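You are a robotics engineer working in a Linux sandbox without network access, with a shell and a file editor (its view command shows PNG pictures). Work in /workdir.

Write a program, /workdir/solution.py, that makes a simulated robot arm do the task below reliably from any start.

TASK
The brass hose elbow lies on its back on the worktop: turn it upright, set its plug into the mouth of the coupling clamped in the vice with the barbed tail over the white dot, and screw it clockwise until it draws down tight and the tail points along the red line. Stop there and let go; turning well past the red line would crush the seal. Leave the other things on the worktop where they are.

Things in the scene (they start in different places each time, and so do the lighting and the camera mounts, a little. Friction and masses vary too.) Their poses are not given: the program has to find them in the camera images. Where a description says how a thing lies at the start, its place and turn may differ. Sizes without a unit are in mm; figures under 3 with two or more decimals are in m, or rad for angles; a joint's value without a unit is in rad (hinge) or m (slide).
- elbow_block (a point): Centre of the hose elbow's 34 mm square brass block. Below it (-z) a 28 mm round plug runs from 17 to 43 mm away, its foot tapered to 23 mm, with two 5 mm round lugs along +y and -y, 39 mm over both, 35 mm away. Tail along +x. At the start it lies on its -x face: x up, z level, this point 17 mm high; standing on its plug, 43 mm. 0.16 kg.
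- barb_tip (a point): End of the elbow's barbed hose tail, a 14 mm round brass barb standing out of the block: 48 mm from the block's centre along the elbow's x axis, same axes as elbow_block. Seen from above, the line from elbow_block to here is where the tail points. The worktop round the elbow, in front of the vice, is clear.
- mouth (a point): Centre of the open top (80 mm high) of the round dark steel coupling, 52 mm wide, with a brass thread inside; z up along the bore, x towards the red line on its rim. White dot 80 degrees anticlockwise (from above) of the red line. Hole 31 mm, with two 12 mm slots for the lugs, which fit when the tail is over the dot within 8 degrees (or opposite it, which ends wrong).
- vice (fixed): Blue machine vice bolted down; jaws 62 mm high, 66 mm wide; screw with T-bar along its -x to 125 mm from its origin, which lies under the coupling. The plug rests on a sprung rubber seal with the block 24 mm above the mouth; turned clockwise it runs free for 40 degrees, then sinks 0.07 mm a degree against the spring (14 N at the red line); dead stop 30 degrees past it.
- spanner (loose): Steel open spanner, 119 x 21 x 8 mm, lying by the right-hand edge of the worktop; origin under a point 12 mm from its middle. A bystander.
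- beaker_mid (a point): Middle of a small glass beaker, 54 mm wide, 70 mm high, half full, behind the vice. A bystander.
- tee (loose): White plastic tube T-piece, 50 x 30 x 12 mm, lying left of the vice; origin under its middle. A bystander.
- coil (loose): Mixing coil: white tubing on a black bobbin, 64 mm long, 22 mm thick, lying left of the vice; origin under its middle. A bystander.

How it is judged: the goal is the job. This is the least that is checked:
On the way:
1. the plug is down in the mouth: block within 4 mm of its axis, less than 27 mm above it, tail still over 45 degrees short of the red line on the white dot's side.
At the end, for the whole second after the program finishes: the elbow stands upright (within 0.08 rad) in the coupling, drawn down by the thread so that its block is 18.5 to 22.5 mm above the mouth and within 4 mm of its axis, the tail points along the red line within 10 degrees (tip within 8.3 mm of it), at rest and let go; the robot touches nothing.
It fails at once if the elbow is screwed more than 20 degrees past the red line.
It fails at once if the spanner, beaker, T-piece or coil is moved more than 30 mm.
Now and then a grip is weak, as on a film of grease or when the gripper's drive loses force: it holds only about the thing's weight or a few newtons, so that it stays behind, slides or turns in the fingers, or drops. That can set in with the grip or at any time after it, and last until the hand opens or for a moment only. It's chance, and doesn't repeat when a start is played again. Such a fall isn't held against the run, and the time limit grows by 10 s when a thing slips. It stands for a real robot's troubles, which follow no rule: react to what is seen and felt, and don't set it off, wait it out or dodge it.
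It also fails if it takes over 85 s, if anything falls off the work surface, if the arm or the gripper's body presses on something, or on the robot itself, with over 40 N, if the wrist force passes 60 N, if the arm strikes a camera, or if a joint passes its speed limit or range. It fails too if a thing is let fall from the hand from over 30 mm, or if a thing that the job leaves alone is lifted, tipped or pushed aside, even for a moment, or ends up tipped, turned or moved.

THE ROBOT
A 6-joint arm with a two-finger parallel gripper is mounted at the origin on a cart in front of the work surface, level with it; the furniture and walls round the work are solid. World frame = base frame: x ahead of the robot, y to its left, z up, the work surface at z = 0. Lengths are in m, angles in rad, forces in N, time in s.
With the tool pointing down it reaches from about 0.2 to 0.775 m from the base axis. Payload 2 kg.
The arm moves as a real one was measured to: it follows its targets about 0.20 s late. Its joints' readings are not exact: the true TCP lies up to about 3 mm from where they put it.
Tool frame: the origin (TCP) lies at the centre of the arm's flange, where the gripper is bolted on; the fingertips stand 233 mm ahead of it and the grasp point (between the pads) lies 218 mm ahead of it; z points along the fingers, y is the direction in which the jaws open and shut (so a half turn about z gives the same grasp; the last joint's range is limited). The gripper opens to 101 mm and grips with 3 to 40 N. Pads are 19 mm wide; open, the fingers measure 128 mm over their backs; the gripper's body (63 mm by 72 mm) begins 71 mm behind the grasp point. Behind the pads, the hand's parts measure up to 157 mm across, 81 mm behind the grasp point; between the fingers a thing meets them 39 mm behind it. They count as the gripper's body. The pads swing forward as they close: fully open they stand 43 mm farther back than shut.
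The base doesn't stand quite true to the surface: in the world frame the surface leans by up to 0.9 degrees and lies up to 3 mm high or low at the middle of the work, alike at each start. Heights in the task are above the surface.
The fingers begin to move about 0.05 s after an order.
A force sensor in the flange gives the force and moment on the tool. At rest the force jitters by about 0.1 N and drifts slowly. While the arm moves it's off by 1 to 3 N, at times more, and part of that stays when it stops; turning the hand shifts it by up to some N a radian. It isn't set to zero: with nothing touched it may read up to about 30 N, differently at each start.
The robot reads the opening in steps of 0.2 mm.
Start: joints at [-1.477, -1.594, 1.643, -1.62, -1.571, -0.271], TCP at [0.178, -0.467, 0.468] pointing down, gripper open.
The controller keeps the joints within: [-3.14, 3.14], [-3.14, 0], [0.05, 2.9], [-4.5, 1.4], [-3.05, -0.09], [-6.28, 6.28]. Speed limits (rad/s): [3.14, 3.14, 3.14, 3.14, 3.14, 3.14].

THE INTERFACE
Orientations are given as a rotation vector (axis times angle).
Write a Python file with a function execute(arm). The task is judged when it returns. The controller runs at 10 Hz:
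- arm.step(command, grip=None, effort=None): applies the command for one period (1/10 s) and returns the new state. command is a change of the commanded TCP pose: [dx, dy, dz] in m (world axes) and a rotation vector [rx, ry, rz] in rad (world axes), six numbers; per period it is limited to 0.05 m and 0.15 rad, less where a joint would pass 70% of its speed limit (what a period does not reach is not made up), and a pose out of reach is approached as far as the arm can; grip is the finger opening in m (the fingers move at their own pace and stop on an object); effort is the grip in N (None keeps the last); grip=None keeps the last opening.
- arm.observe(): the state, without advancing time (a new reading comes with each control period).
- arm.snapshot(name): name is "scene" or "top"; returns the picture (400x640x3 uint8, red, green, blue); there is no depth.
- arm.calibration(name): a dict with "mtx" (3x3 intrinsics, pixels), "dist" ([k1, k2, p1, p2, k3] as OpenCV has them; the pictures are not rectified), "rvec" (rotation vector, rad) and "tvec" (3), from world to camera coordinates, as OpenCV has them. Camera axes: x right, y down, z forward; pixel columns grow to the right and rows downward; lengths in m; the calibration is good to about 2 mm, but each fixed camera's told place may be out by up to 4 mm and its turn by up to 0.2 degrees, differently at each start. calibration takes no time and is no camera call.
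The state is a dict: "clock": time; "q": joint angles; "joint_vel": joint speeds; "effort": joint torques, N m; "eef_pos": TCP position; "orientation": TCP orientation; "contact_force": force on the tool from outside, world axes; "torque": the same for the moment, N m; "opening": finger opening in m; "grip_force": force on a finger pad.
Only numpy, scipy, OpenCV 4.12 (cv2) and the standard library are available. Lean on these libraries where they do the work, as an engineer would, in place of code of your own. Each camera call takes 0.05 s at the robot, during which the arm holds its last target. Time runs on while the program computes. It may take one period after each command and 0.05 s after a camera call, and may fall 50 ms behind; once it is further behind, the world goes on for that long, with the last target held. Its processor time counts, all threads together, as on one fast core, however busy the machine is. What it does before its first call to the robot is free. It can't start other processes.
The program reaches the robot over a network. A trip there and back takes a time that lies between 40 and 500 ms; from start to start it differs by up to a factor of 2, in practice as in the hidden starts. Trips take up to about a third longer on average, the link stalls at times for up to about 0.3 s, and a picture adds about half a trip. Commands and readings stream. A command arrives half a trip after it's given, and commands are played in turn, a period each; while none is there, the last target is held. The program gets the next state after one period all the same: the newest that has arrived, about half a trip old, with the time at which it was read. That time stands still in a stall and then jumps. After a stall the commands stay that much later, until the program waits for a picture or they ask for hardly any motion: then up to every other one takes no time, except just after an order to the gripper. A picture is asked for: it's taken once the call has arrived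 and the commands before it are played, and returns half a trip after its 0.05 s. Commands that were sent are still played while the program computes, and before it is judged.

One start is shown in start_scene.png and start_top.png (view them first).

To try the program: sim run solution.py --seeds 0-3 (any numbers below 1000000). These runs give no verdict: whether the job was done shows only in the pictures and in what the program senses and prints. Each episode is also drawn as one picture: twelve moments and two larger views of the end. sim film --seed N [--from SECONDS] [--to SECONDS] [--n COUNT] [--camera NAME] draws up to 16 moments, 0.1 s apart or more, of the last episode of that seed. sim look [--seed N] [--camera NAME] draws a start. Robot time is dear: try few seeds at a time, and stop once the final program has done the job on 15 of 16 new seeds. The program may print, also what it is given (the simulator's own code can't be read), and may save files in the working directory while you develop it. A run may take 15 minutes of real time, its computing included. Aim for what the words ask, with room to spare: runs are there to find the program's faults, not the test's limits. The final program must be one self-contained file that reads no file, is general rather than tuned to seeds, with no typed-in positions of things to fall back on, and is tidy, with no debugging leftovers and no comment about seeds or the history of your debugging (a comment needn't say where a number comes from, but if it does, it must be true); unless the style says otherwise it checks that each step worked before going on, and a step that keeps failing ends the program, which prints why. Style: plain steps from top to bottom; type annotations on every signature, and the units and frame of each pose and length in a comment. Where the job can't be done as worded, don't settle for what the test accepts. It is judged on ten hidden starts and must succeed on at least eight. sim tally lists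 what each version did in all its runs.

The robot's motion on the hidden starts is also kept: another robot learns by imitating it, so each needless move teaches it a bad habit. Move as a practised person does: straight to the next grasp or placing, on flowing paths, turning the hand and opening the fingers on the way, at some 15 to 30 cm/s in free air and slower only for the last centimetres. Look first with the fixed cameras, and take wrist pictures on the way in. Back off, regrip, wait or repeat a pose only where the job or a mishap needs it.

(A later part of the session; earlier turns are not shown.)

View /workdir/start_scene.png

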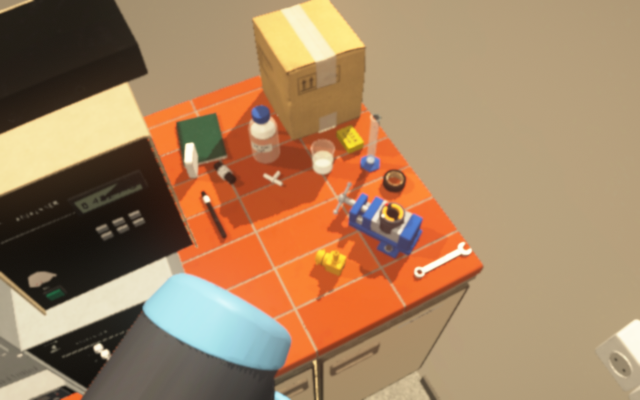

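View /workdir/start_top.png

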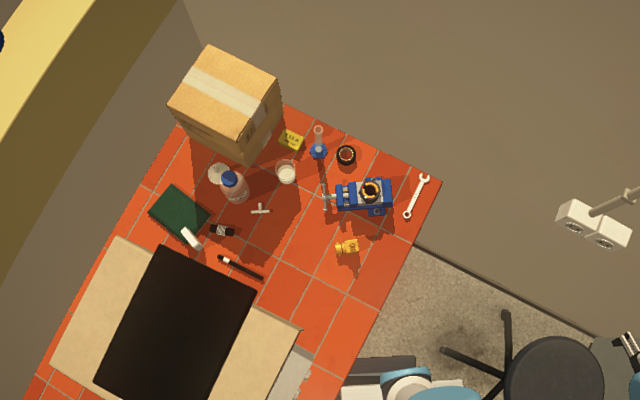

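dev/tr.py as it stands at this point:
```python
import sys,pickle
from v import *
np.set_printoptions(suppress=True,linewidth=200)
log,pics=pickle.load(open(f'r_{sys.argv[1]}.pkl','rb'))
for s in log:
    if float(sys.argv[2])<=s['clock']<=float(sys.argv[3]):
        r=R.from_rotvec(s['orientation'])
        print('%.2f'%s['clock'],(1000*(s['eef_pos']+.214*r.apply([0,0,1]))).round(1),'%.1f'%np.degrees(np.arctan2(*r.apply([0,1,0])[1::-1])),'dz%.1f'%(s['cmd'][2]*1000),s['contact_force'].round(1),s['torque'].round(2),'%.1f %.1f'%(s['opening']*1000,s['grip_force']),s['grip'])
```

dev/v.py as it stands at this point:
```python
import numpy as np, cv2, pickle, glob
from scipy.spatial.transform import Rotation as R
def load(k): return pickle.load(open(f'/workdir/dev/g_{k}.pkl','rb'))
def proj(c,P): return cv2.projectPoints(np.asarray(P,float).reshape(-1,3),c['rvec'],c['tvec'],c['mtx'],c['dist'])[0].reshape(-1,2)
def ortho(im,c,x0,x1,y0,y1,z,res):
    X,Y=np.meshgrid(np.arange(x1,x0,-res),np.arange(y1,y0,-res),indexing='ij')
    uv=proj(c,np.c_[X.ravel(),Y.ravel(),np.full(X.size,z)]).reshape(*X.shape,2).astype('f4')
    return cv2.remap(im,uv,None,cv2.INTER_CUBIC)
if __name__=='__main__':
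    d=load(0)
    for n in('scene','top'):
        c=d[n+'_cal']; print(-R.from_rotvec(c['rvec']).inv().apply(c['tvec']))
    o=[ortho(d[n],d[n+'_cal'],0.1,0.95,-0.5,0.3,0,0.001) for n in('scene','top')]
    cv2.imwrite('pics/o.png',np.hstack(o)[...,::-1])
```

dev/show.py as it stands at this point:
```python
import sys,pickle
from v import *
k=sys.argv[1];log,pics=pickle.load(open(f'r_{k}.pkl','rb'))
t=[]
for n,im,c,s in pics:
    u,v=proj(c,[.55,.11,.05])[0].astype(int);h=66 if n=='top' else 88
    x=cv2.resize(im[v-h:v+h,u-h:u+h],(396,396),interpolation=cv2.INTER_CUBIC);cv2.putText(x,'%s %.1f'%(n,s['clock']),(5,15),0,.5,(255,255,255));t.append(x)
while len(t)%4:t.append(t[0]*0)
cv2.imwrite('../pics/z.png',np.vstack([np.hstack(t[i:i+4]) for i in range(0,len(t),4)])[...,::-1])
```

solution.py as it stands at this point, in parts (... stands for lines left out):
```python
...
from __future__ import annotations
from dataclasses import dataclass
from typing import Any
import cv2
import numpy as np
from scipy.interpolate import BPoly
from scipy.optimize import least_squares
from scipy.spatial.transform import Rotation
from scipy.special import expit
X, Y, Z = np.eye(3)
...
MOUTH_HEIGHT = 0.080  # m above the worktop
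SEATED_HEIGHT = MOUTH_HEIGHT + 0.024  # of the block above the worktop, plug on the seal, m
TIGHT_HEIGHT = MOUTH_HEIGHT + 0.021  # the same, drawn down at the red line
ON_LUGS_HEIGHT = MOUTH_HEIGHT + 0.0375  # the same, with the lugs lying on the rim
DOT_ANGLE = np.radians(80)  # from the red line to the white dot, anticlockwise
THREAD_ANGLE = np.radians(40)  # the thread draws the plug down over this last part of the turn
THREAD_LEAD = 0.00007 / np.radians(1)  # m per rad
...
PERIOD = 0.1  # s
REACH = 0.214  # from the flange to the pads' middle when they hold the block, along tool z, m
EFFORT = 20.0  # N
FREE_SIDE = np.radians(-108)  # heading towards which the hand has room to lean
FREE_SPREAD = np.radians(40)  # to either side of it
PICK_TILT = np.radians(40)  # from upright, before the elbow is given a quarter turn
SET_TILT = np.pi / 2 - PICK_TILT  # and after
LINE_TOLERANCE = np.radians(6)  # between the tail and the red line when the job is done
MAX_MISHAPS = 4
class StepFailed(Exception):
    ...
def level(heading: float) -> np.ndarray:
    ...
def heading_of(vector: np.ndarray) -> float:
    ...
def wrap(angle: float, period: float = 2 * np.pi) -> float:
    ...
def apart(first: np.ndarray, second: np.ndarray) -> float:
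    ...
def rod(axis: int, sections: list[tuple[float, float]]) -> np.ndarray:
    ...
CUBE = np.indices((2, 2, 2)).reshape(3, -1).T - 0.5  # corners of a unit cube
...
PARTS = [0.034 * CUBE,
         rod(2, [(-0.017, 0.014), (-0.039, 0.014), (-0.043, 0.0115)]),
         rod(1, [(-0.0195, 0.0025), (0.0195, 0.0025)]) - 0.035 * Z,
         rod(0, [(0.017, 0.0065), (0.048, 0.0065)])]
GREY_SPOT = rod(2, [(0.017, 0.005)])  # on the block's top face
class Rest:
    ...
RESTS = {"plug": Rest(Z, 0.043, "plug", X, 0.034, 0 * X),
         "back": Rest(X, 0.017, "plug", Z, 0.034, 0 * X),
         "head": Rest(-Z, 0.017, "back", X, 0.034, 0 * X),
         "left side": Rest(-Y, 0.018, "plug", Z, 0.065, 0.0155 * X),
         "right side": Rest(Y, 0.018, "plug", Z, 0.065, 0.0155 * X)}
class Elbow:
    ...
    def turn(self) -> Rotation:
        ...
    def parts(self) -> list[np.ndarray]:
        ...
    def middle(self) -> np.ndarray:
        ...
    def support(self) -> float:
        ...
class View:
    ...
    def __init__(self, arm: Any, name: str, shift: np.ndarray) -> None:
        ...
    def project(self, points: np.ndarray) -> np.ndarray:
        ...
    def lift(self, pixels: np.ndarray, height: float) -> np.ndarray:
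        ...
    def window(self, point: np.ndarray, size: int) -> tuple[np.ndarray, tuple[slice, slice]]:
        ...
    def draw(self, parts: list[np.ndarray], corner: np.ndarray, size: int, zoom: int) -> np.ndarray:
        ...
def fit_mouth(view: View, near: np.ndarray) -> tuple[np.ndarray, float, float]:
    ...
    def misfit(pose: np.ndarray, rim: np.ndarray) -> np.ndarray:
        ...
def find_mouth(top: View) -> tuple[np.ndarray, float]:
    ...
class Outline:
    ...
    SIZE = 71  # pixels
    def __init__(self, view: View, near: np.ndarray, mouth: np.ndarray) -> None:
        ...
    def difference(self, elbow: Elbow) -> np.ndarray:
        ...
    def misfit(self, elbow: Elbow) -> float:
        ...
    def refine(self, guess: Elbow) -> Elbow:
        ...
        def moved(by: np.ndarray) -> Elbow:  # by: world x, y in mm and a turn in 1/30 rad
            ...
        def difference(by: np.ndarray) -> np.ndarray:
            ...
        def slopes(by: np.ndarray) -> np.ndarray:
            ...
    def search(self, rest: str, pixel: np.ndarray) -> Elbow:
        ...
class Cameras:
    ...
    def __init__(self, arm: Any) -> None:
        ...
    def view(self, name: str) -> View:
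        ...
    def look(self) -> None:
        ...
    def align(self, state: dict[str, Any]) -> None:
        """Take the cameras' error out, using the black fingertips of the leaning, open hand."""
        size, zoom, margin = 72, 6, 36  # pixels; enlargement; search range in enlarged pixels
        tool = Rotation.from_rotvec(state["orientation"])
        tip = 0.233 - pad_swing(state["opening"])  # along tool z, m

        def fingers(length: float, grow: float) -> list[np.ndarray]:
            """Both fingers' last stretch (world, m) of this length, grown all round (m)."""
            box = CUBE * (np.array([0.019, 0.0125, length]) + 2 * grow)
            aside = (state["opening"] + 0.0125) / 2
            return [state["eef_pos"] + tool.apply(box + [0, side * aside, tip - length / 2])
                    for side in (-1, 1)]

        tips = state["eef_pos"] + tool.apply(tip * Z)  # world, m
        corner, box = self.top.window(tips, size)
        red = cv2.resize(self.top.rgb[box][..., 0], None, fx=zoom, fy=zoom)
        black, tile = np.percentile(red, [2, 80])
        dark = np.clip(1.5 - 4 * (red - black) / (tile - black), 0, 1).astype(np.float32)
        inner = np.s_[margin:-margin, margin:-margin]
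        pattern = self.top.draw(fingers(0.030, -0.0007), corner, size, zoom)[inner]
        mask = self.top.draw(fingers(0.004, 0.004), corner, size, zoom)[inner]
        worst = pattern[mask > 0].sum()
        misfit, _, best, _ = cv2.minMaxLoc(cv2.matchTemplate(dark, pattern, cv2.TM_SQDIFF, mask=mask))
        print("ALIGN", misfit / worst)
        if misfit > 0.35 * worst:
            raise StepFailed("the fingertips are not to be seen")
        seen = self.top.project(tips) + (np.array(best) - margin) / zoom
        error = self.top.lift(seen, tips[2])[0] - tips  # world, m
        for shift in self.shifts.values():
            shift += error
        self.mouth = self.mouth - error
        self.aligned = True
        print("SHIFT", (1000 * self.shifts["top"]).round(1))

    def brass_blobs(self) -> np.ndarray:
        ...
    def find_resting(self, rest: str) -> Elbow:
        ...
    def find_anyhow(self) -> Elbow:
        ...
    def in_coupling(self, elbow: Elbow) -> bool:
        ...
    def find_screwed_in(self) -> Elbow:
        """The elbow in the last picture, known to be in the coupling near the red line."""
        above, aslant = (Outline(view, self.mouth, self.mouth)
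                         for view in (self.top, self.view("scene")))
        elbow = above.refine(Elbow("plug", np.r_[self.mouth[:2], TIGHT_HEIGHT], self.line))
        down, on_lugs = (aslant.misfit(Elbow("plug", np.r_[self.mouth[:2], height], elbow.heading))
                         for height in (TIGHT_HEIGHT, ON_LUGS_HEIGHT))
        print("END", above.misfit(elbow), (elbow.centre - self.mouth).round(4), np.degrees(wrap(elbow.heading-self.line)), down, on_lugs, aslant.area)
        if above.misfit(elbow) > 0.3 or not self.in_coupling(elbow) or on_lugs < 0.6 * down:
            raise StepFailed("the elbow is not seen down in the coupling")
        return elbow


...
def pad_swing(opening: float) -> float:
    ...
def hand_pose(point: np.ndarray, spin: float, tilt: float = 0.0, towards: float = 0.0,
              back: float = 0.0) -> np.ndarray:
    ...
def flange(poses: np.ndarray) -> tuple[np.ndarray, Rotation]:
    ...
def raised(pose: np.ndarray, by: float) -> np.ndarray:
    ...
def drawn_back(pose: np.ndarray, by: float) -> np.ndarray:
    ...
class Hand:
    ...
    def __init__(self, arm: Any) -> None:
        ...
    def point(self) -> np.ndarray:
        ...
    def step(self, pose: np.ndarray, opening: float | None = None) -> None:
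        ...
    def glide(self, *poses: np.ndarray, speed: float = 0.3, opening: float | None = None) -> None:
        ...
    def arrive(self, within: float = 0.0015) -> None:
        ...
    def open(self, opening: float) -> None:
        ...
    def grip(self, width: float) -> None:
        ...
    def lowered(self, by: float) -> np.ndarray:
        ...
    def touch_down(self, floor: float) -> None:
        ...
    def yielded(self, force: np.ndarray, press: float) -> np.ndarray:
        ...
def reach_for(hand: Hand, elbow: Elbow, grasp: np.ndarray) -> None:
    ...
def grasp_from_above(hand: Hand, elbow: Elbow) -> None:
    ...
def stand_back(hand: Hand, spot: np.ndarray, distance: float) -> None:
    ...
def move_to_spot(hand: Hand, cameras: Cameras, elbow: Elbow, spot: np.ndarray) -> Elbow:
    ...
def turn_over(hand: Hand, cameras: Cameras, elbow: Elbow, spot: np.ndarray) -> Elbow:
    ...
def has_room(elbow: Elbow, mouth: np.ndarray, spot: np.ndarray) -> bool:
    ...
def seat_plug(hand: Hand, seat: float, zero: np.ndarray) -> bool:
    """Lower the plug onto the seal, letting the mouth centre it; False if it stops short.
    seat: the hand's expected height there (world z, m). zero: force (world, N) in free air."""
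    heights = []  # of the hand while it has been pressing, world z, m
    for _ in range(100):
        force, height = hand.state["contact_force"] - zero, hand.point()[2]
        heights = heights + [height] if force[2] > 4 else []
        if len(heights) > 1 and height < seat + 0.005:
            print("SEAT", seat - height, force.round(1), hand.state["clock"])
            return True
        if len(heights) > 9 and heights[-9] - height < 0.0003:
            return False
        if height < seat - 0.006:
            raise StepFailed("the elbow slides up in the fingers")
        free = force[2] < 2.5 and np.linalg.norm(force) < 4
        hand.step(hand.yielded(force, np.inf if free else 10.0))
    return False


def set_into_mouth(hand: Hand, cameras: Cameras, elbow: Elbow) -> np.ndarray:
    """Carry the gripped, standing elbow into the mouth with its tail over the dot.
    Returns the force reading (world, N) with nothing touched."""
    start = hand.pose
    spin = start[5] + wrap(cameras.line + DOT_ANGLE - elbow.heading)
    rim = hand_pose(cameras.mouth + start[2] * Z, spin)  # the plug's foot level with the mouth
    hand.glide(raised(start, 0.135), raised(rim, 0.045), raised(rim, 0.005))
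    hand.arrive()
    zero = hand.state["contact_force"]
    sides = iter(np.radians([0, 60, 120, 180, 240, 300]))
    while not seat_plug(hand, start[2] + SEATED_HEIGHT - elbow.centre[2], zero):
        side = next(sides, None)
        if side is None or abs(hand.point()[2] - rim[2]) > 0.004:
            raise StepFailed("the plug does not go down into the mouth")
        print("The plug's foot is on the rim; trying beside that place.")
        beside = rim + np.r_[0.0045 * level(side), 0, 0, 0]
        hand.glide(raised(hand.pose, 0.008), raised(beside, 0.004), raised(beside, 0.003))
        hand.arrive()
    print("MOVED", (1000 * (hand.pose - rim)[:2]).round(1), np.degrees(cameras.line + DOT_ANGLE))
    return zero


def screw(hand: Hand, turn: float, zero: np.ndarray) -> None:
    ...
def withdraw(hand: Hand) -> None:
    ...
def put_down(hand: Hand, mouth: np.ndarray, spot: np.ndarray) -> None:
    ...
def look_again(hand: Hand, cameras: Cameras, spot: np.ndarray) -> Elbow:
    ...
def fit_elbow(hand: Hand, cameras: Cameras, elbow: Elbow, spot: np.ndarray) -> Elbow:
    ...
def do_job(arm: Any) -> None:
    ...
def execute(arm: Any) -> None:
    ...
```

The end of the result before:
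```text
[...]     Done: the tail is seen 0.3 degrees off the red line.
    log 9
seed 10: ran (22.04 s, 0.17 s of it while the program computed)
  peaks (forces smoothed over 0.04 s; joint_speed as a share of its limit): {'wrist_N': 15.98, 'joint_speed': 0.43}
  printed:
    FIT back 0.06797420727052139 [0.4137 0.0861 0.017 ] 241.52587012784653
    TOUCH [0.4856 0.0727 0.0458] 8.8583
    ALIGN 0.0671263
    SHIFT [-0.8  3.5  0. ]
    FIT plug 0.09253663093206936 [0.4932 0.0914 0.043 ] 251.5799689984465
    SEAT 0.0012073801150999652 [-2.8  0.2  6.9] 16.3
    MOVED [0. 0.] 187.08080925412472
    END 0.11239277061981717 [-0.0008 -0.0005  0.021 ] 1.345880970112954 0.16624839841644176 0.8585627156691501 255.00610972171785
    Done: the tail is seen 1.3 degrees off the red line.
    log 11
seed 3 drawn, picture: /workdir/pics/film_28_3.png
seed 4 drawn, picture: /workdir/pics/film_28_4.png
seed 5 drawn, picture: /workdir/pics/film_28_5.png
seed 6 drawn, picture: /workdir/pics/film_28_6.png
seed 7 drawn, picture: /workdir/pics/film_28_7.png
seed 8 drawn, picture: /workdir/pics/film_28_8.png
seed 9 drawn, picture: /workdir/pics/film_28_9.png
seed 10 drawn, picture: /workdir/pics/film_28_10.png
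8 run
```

```bash
cd /workdir/dev; python3 tr.py 4 10.0 18.5 | awk 'NR%2==0'; echo; python3 tr.py 7 10 17.3 | awk 'NR%3==0'; cat > off.py <<'E'
import sys,pickle
from v import *
for k in sys.argv[1:]:
    log,pics=pickle.load(open(f'r_{k}.pkl','rb'))
    P=np.array([s['eef_pos']+.214*R.from_rotvec(s['orientation']).apply([0,0,1]) for s in log]);T=np.array([s['torque'] for s in log]);F=np.array([s['contact_force'] for s in log])
    i=np.argmax(P[:,2]*(np.arange(len(P))>80)*(np.arange(len(P))<140))
    a=i+np.argmax(P[i:,2]<.1315);b=i+np.argmax(P[i:,2]<.114)
    t=T[b]-T[a];f=np.array([-t[1],t[0]])/.25*1
    print(k,'moved',((P[b]-P[a])[:2]*1000).round(1),'f',f.round(1),(F[b]-F[a]).round(1))
E
python3 off.py 1 2 3 4 5 6 7 8 9 10 11
```

```text
10.18 [490.8  76.1  47.9] -19.7 dz0.0 [-10.1  10.8   2.3] [ 0.25  0.25 -0.1 ] 40.0 0.0 0.0
10.38 [491.   76.1  48.1] -19.7 dz0.0 [-10.3  10.9   3. ] [ 0.42  0.18 -0.1 ] 33.6 18.5 0.0
10.58 [490.8  76.1  48.4] -19.7 dz8.7 [-10.2  10.2   0.8] [ 0.25  0.25 -0.11] 33.6 18.5 None
10.78 [491.   76.3  57.6] -20.1 dz19.9 [-10.    9.5  -1.1] [ 0.27  0.29 -0.12] 33.6 18.5 None
10.98 [495.7  78.5  85.6] -24.2 dz14.1 [-11.3  10.5  -0.8] [ 0.25  0.31 -0.15] 33.4 23.7 None
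11.18 [508.1  85.1 119.1] -35.7 dz7.2 [-7.6 10.  -0.4] [ 0.27  0.28 -0.22] 33.4 23.7 None
11.38 [522.9  93.4 140.2] -50.2 dz3.9 [-11.1  12.9  -0.5] [ 0.34  0.31 -0.36] 33.4 23.7 None
11.58 [538.3 102.1 151.9] -65.1 dz1.5 [-9.3 11.2  1. ] [ 0.32  0.3  -0.45] 33.4 23.7 None
11.78 [553.9 110.7 157.5] -80.1 dz-0.8 [-9.2 12.9  1.3] [ 0.35  0.31 -0.53] 33.4 23.7 None
11.98 [569.5 119.3 158.2] -95.1 dz-3.5 [-10.2  12.9   1.8] [ 0.37  0.32 -0.59] 33.4 23.7 None
12.18 [584.4 127.6 153.9] -109.3 dz-5.5 [-8.1 15.   0.6] [ 0.4   0.28 -0.6 ] 33.4 23.8 None
12.38 [595.  133.4 144.8] -119.5 dz-2.9 [-7.6 14.1  1.5] [ 0.42  0.3  -0.6 ] 33.4 23.8 None
12.58 [599.2 135.9 135.6] -123.6 dz0.0 [-7.2 14.1  0.4] [ 0.42  0.26 -0.58] 33.4 23.8 None
12.78 [600.  136.3 133.2] -124.4 dz-1.2 [-7.7 14.2  0.3] [ 0.42  0.26 -0.57] 33.4 23.8 None
12.98 [600.1 136.4 132. ] -124.5 dz-0.6 [-7.6 14.7  0.1] [ 0.43  0.26 -0.59] 33.4 23.8 None
13.18 [600.1 136.4 130.3] -124.5 dz-1.0 [-7.4 14.7  0.1] [ 0.42  0.25 -0.58] 33.4 23.8 None
13.38 [600.1 136.4 128.6] -124.5 dz-0.8 [-7.4 14.4  0.2] [ 0.41  0.27 -0.57] 33.4 23.8 None
13.58 [600.1 136.4 126.9] -124.5 dz-0.8 [-7.6 14.3  0.5] [ 0.39  0.27 -0.56] 33.4 23.8 None
13.78 [600.1 136.3 125.3] -124.6 dz-0.8 [-8.1 13.5  1.3] [ 0.17  0.45 -0.56] 33.4 23.8 None
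13.98 [600.1 136.2 123.6] -124.6 dz-0.9 [-8.4 13.7  0.6] [ 0.09  0.51 -0.57] 33.4 23.8 None
14.18 [600.1 136.3 121.9] -124.6 dz-0.8 [-8.1 13.9  0.9] [ 0.11  0.5  -0.58] 33.4 23.8 None
14.38 [600.1 136.3 120.2] -124.6 dz-0.8 [-8.3 14.   0.9] [ 0.12  0.49 -0.59] 33.4 23.8 None
14.58 [600.1 136.3 118.5] -124.6 dz-0.8 [-8.2 14.1  1.2] [ 0.14  0.51 -0.6 ] 33.4 23.8 None
14.78 [600.1 136.3 116.8] -124.6 dz-0.8 [-8.5 14.1  1.2] [ 0.13  0.5  -0.58] 33.4 23.8 None
14.98 [600.1 136.3 115.1] -124.6 dz-0.8 [-8.5 14.   1.4] [ 0.14  0.51 -0.59] 33.4 23.8 None
15.18 [600.1 136.3 113.5] -124.6 dz-0.8 [-8.2 14.   2.5] [ 0.12  0.59 -0.58] 33.4 23.9 None
15.38 [600.2 136.2 112.2] -124.6 dz-0.2 [-9.9 14.1  8.3] [-0.02  1.28 -0.57] 33.4 24.6 None
15.58 [600.3 136.2 111.4] -124.6 dz0.3 [-11.4  13.5  11.5] [-0.11  1.78 -0.57] 33.4 25.0 None
15.78 [600.2 136.2 111.5] -125.9 dz0.4 [-10.4  13.5   9.9] [-0.07  1.52 -0.57] 33.4 25.0 None
15.98 [600.2 136.2 112. ] -129.9 dz0.2 [-8.3 13.7  7.5] [ 0.03  0.86 -0.54] 33.4 24.7 None
16.18 [600.1 136.2 112.5] -136.6 dz0.2 [-7.5 13.1  6.5] [ 0.17  0.64 -0.52] 33.4 24.5 None
16.38 [600.  136.2 112.7] -145.6 dz0.0 [-7.5 13.9  5.4] [ 0.27  0.68 -0.49] 33.4 24.3 None
16.58 [600.  136.3 112.9] -156.1 dz-0.4 [-6.5 15.1  3.3] [ 0.38  0.67 -0.46] 33.4 24.3 None
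16.78 [600.  136.3 112.7] -167.3 dz-0.4 [-6.7 13.7  4.6] [ 0.46  0.76 -0.34] 33.4 24.3 None
16.98 [600.1 136.4 112.2] -178.3 dz-0.2 [-7.  14.   7.1] [ 0.56  0.79 -0.29] 33.4 24.5 None
17.05 [600.1 136.4 112. ] 178.3 dz-0.1 [-6.8 13.   7.6] [ 0.57  0.77 -0.26] 33.4 24.6 None
17.38 [600.1 136.3 111.5] 165.8 dz0.0 [-6.  13.9  7.2] [ 0.33  0.65 -0.11] 33.4 24.6 None
17.58 [600.1 136.3 111.3] 160.6 dz0.1 [-5.4 12.1  5. ] [ 0.21  0.58 -0.03] 33.4 24.4 None
17.78 [600.  136.2 111.2] 156.9 dz0.0 [-5.2 12.1  3.8] [0.08 0.47 0.02] 33.4 24.2 None
17.98 [600.  136.1 111.1] 155.7 dz0.0 [-5.8 12.2  2.6] [0.12 0.56 0.03] 33.4 24.1 0.05
18.18 [600.1 136.2 111.1] 155.5 dz0.0 [-4.  13.2  1.6] [ 0.45  0.16 -0.08] 49.9 0.0 0.05
18.38 [600.1 136.2 111.5] 155.5 dz8.3 [-4.5 13.   1.3] [ 0.45  0.15 -0.09] 49.9 0.0 None

10.29 [531.3  29.3  48.1] -18.5 dz2.8 [ 3.3 -0.6  1.3] [ 0.18 -0.12 -0.02] 33.6 18.8 None
10.59 [531.4  29.6  58.8] -19.0 dz19.4 [ 2.9 -1.1 -2.4] [-0.02 -0.04 -0.03] 33.6 18.5 None
10.89 [540.3  37.  104.1] -29.1 dz9.6 [ 2.8 -0.9 -2.9] [-0.02 -0.02 -0.03] 33.6 18.5 None
11.19 [556.9  52.6 138. ] -49.7 dz4.3 [ 3.5  1.  -1.6] [-0.   -0.04 -0.02] 33.6 18.6 None
11.49 [574.6  69.  153.3] -71.6 dz1.4 [ 2.  -0.4 -1.5] [ 0.01 -0.03 -0.  ] 33.6 17.5 None
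11.79 [592.5  85.5 158.6] -93.5 dz-1.3 [ 2.2  0.1 -1.8] [ 0.   -0.06  0.  ] 33.6 17.5 None
12.09 [610.3 101.9 155.5] -115.2 dz-4.4 [ 4.8  0.1 -1.4] [ 0.01 -0.07  0.02] 33.6 17.5 None
12.39 [623.3 114.  143.4] -131.1 dz-2.8 [4.7 1.2 0.2] [ 0.02 -0.1   0.03] 33.6 17.5 None
12.69 [626.5 117.1 133.7] -135.2 dz0.0 [ 4.4  0.2 -0.8] [ 0.01 -0.07  0.03] 33.6 17.5 None
12.99 [626.8 117.3 131.9] -135.5 dz-0.7 [ 4.6  0.3 -1.2] [ 0.01 -0.07  0.03] 33.6 17.5 None
13.29 [626.8 117.3 129.2] -135.5 dz-0.9 [ 4.1 -0.2 -1.2] [ 0.01 -0.07  0.03] 33.6 17.5 None
13.59 [626.8 117.3 126.5] -135.5 dz-0.9 [ 4.9  0.1 -2.1] [ 0.01 -0.07  0.03] 33.6 17.5 None
13.89 [626.8 117.3 123.9] -135.5 dz-0.9 [ 4.5  0.3 -0.7] [ 0.09 -0.05  0.04] 33.6 17.5 None
14.19 [626.8 117.3 121.3] -135.5 dz-0.9 [ 4.6  0.9 -0.7] [ 0.09 -0.04  0.03] 33.6 17.5 None
14.49 [626.8 117.3 118.6] -135.5 dz-0.9 [ 4.8  0.8 -0.9] [ 0.09 -0.04  0.04] 33.6 17.4 None
14.79 [626.8 117.3 116. ] -135.5 dz-0.9 [ 3.8  0.7 -1.1] [ 0.11 -0.04  0.03] 33.6 17.4 None
15.09 [626.8 117.3 113.4] -135.5 dz-0.9 [ 4.  -0.1 -1.1] [ 0.09 -0.03  0.03] 33.6 17.4 None
15.39 [626.8 117.3 110.8] -135.5 dz-0.9 [ 4.9  0.5 -0.5] [ 0.1  -0.04  0.03] 33.6 17.4 None
15.69 [626.9 117.3 108.4] -135.5 dz-0.4 [ 4.8 -0.1  2.6] [-0.08  0.18  0.03] 33.6 18.4 None
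15.99 [626.9 117.2 106.7] -135.5 dz-0.3 [ 5.  -0.8  2.6] [-0.14  0.12  0.04] 33.6 17.5 None
16.29 [626.9 117.2 105.7] -135.5 dz-0.3 [ 4.4 -0.8  3. ] [-0.16  0.1   0.03] 33.8 17.5 None
16.59 [626.9 117.2 104.7] -135.5 dz-0.3 [ 4.1 -0.5  2.6] [-0.16  0.1   0.04] 33.8 17.5 None
16.89 [626.9 117.2 103.7] -135.5 dz-0.3 [ 3.4 -0.5  2. ] [-0.16  0.11  0.03] 33.8 17.5 None
17.19 [626.9 117.2 102.7] -135.5 dz-0.3 [ 4.4 -0.   2.7] [-0.16  0.11  0.04] 33.8 17.5 None
1 moved [ 0.1 -0.2] f [ 0.1 -2.3] [-1.  -2.4  0.9]
2 moved [ 0.5 -0.9] f [ 2.1 -3.4] [ 2.6 -2.1  0. ]
3 moved [ 0.3 -1.9] f [ 0.6 -2.9] [ 0.8 -2.2  0. ]
4 moved [-0.  -0.1] f [-1.3 -1.2] [-1.1 -0.3  2.8]
5 moved [ 0.2 -2. ] f [ 0.5 -1.3] [-0.6 -1.6  0.3]
6 moved [ 0.  -0.1] f [ 0.2 -0.5] [ 0.6 -0.1 -0. ]
7 moved [-0.  0.] f [-0.2  0.3] [-0.4 -0.5 -0. ]
8 moved [0. 0.] f [-0.  0.] [-0.   0.4 -0.1]
9 moved [ 0.1 -0.2] f [ 0.8 -1.5] [ 2. -1.  1.]
10 moved [ 0.8 -1.8] f [ 0.6 -1.6] [ 0.3 -1.6  0.6]
11 moved [ 0. -0.] f [0. 0.] [ 0.4  0.2 -0.3]
```

```bash
cd /workdir; python3 - <<'E'
s=open('solution.py').read()
def rep(a,b):
    global s
    assert s.count(a)==1,a
    s=s.replace(a,b)
rep('''tip = 0.233 - pad_swing(state["opening"])  # along tool z, m''','''tip = 0.2313 - pad_swing(state["opening"])  # where the fingers look to end, tool z, m''')
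rep('raised(rim, 0.045), raised(rim, 0.005))','raised(rim, 0.048), raised(rim, 0.007))')
rep('height < seat + 0.005','height < seat + 0.008')
rep('above.misfit(elbow) > 0.3 or','above.misfit(elbow) > 0.4 or')
open('solution.py','w').write(s)
E
mkdir -p dev/looks; for i in $(seq 100 159); do p=$(sim look --seed $i --camera top | sed 's/picture: //'); mv $p dev/looks/$i.png; done
cd dev; cat > t2.py <<'E'
import sys,glob,io,contextlib
sys.path.insert(0,'/workdir')
import solution as S, numpy as np, cv2
from v import load
d=load(0)
class F:
    def snapshot(s,n): return s.im if n=='top' else d['scene']
    def calibration(s,n): return d[n+'_cal']
for f in sorted(glob.glob('looks/*.png')):
    a=F();a.im=cv2.imread(f)[...,::-1]
    try:
        c=S.Cameras(a);b=io.StringIO()
        with contextlib.redirect_stdout(b): e=c.find_resting('back')
        print(f[6:9],c.mouth[:2].round(3),round(np.degrees(S.wrap(c.line))),round(S.fit_mouth(c.top,c.mouth)[2],2),b.getvalue()[9:14],e.centre[:2].round(3),round(np.degrees(S.wrap(e.heading))),'d%.3f'%S.apart(e.centre,c.mouth),'front%.3f'%((c.mouth-e.centre)@S.level(S.heading_of(c.mouth))),len(c.brass_blobs()))
    except S.StepFailed as e: print(f,e,b.getvalue())
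E
python3 t2.py; python3 show.py 4
```

View /workdir/pics/z.png

```text
100 [0.603 0.144] 117 0.93 0.138 [0.502 0.029] -101 d0.153 front0.125 1
101 [0.65  0.071] 78 0.91 0.136 [0.476 0.079] -88 d0.174 front0.172 1
102 [0.666 0.078] 87 0.94 0.056 [0.472 0.011] -114 d0.205 front0.201 1
103 [0.629 0.083] 108 0.93 0.065 [0.477 0.08 ] -104 d0.152 front0.151 1
104 [0.622 0.1  ] 61 0.93 0.026 [0.494 0.12 ] -105 d0.129 front0.123 1
105 [0.633 0.156] 91 0.92 0.064 [0.491 0.085] -86 d0.159 front0.155 1
106 [0.62  0.109] 56 0.93 0.018 [0.414 0.147] -97 d0.210 front0.196 1
107 [0.617 0.067] 132 0.94 0.047 [0.412 0.144] -99 d0.219 front0.196 1
108 [0.654 0.059] 111 0.94 0.048 [0.513 0.157] -103 d0.172 front0.132 1
109 [0.569 0.19 ] 81 0.93 0.065 [0.434 0.108] -102 d0.158 front0.154 1
110 [0.62  0.126] 101 0.93 0.036 [0.458 0.088] -115 d0.166 front0.166 1
looks/111.png the elbow is not seen resting on its back 
112 [0.642 0.104] 48 0.95 0.037 [0.396 0.145] -94 d0.249 front0.236 1
113 [0.66  0.151] 56 0.93 0.087 [0.472 0.111] -91 d0.192 front0.192 1
114 [0.628 0.062] 90 0.93 0.072 [0.46  0.097] -114 d0.171 front0.163 1
115 [0.635 0.068] 81 0.94 0.062 [0.416 0.123] -119 d0.227 front0.213 1
116 [0.628 0.156] 100 0.92 0.148 [0.436 0.179] -101 d0.194 front0.181 1
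117 [0.682 0.028] 69 0.92 0.053 [0.486 0.152] -108 d0.232 front0.191 1
118 [0.613 0.186] 116 0.94 0.074 [0.502 0.14 ] -84 d0.120 front0.119 1
119 [0.622 0.128] 35 0.9 0.077 [0.492 0.096] -82 d0.134 front0.134 1
120 [0.648 0.075] 78 0.89 0.082 [0.47  0.078] -115 d0.178 front0.176 1
121 [0.646 0.167] 84 0.92 0.064 [0.521 0.055] -96 d0.167 front0.149 1
122 [0.649 0.126] 43 0.94 0.064 [0.486 0.125] -95 d0.163 front0.160 1
123 [0.659 0.037] 54 0.92 0.038 [0.531 0.169] -113 d0.184 front0.120 1
124 [0.582 0.082] 93 0.9 0.080 [0.422 0.135] -103 d0.169 front0.152 1
125 [0.693 0.07 ] 108 0.91 0.141 [0.492 0.093] -92 d0.202 front0.197 1
126 [0.638 0.135] 138 0.94 0.056 [0.49  0.148] -98 d0.149 front0.143 1
127 [0.648 0.083] 124 0.94 0.048 [0.489 0.098] -113 d0.160 front0.156 1
128 [0.648 0.128] 114 0.94 0.042 [0.523 0.149] -107 d0.127 front0.118 1
129 [0.631 0.109] 84 0.94 0.029 [0.483 0.127] -70 d0.149 front0.143 1
130 [0.693 0.114] 83 0.94 0.060 [0.473 0.075] -86 d0.223 front0.223 1
131 [0.612 0.13 ] 82 0.94 0.089 [0.513 0.068] -94 d0.116 front0.109 1
132 [0.615 0.158] 133 0.93 0.047 [0.5   0.057] -96 d0.153 front0.137 1
133 [0.624 0.147] 121 0.94 0.065 [0.495 0.128] -95 d0.130 front0.129 1
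134 [0.641 0.119] 107 0.94 0.031 [0.41  0.109] -107 d0.231 front0.229 1
135 [0.648 0.066] 97 0.9 0.044 [0.464 0.123] -121 d0.193 front0.177 1
136 [0.656 0.135] 53 0.92 0.137 [0.45  0.125] -112 d0.205 front0.203 1
137 [0.633 0.1  ] 74 0.94 0.072 [0.486 0.039] -109 d0.159 front0.155 1
138 [0.616 0.147] 69 0.94 0.071 [0.473 0.079] -116 d0.158 front0.155 1
139 [0.659 0.073] 47 0.95 0.043 [0.393 0.173] -116 d0.284 front0.253 1
140 [0.597 0.134] 52 0.96 0.022 [0.476 0.178] -93 d0.129 front0.108 1
looks/141.png the elbow is not seen resting on its back 
142 [0.652 0.127] 75 0.94 0.098 [0.492 0.118] -91 d0.160 front0.159 1
143 [0.621 0.175] 53 0.94 0.057 [0.503 0.081] -90 d0.151 front0.139 1
144 [0.679 0.096] 104 0.93 0.108 [0.44 0.12] -87 d0.241 front0.234 1
145 [0.606 0.086] 100 0.93 0.059 [0.51  0.193] -90 d0.143 front0.080 1
146 [0.624 0.073] 102 0.94 0.076 [0.437 0.062] -99 d0.188 front0.187 1
147 [0.6   0.141] 111 0.95 0.059 [0.499 0.048] -118 d0.137 front0.119 1
148 [0.638 0.109] 64 0.92 0.068 [0.543 0.104] -96 d0.095 front0.094 1
149 [0.642 0.057] 135 0.93 0.061 [0.502 0.073] -112 d0.141 front0.138 1
150 [0.638 0.156] 45 0.94 0.080 [0.508 0.129] -95 d0.132 front0.132 1
151 [0.657 0.058] 127 0.86 0.030 [0.531 0.065] -80 d0.126 front0.125 1
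152 [0.578 0.123] 73 0.96 0.052 [0.444 0.079] -104 d0.141 front0.140 1
153 [0.633 0.142] 102 0.95 0.060 [0.514 0.048] -123 d0.151 front0.136 1
looks/154.png the elbow is not seen resting on its back 
155 [0.602 0.119] 121 0.94 0.051 [0.439 0.066] -90 d0.172 front0.171 1
156 [0.653 0.103] 95 0.89 0.035 [0.435 0.041] -111 d0.226 front0.224 1
157 [0.644 0.171] 102 0.94 0.036 [0.485 0.134] -110 d0.164 front0.164 1
158 [0.613 0.143] 131 0.93 0.103 [0.48  0.169] -110 d0.135 front0.123 1
159 [0.58  0.086] 113 0.91 0.093 [0.433 0.096] -127 d0.148 front0.144 1
```

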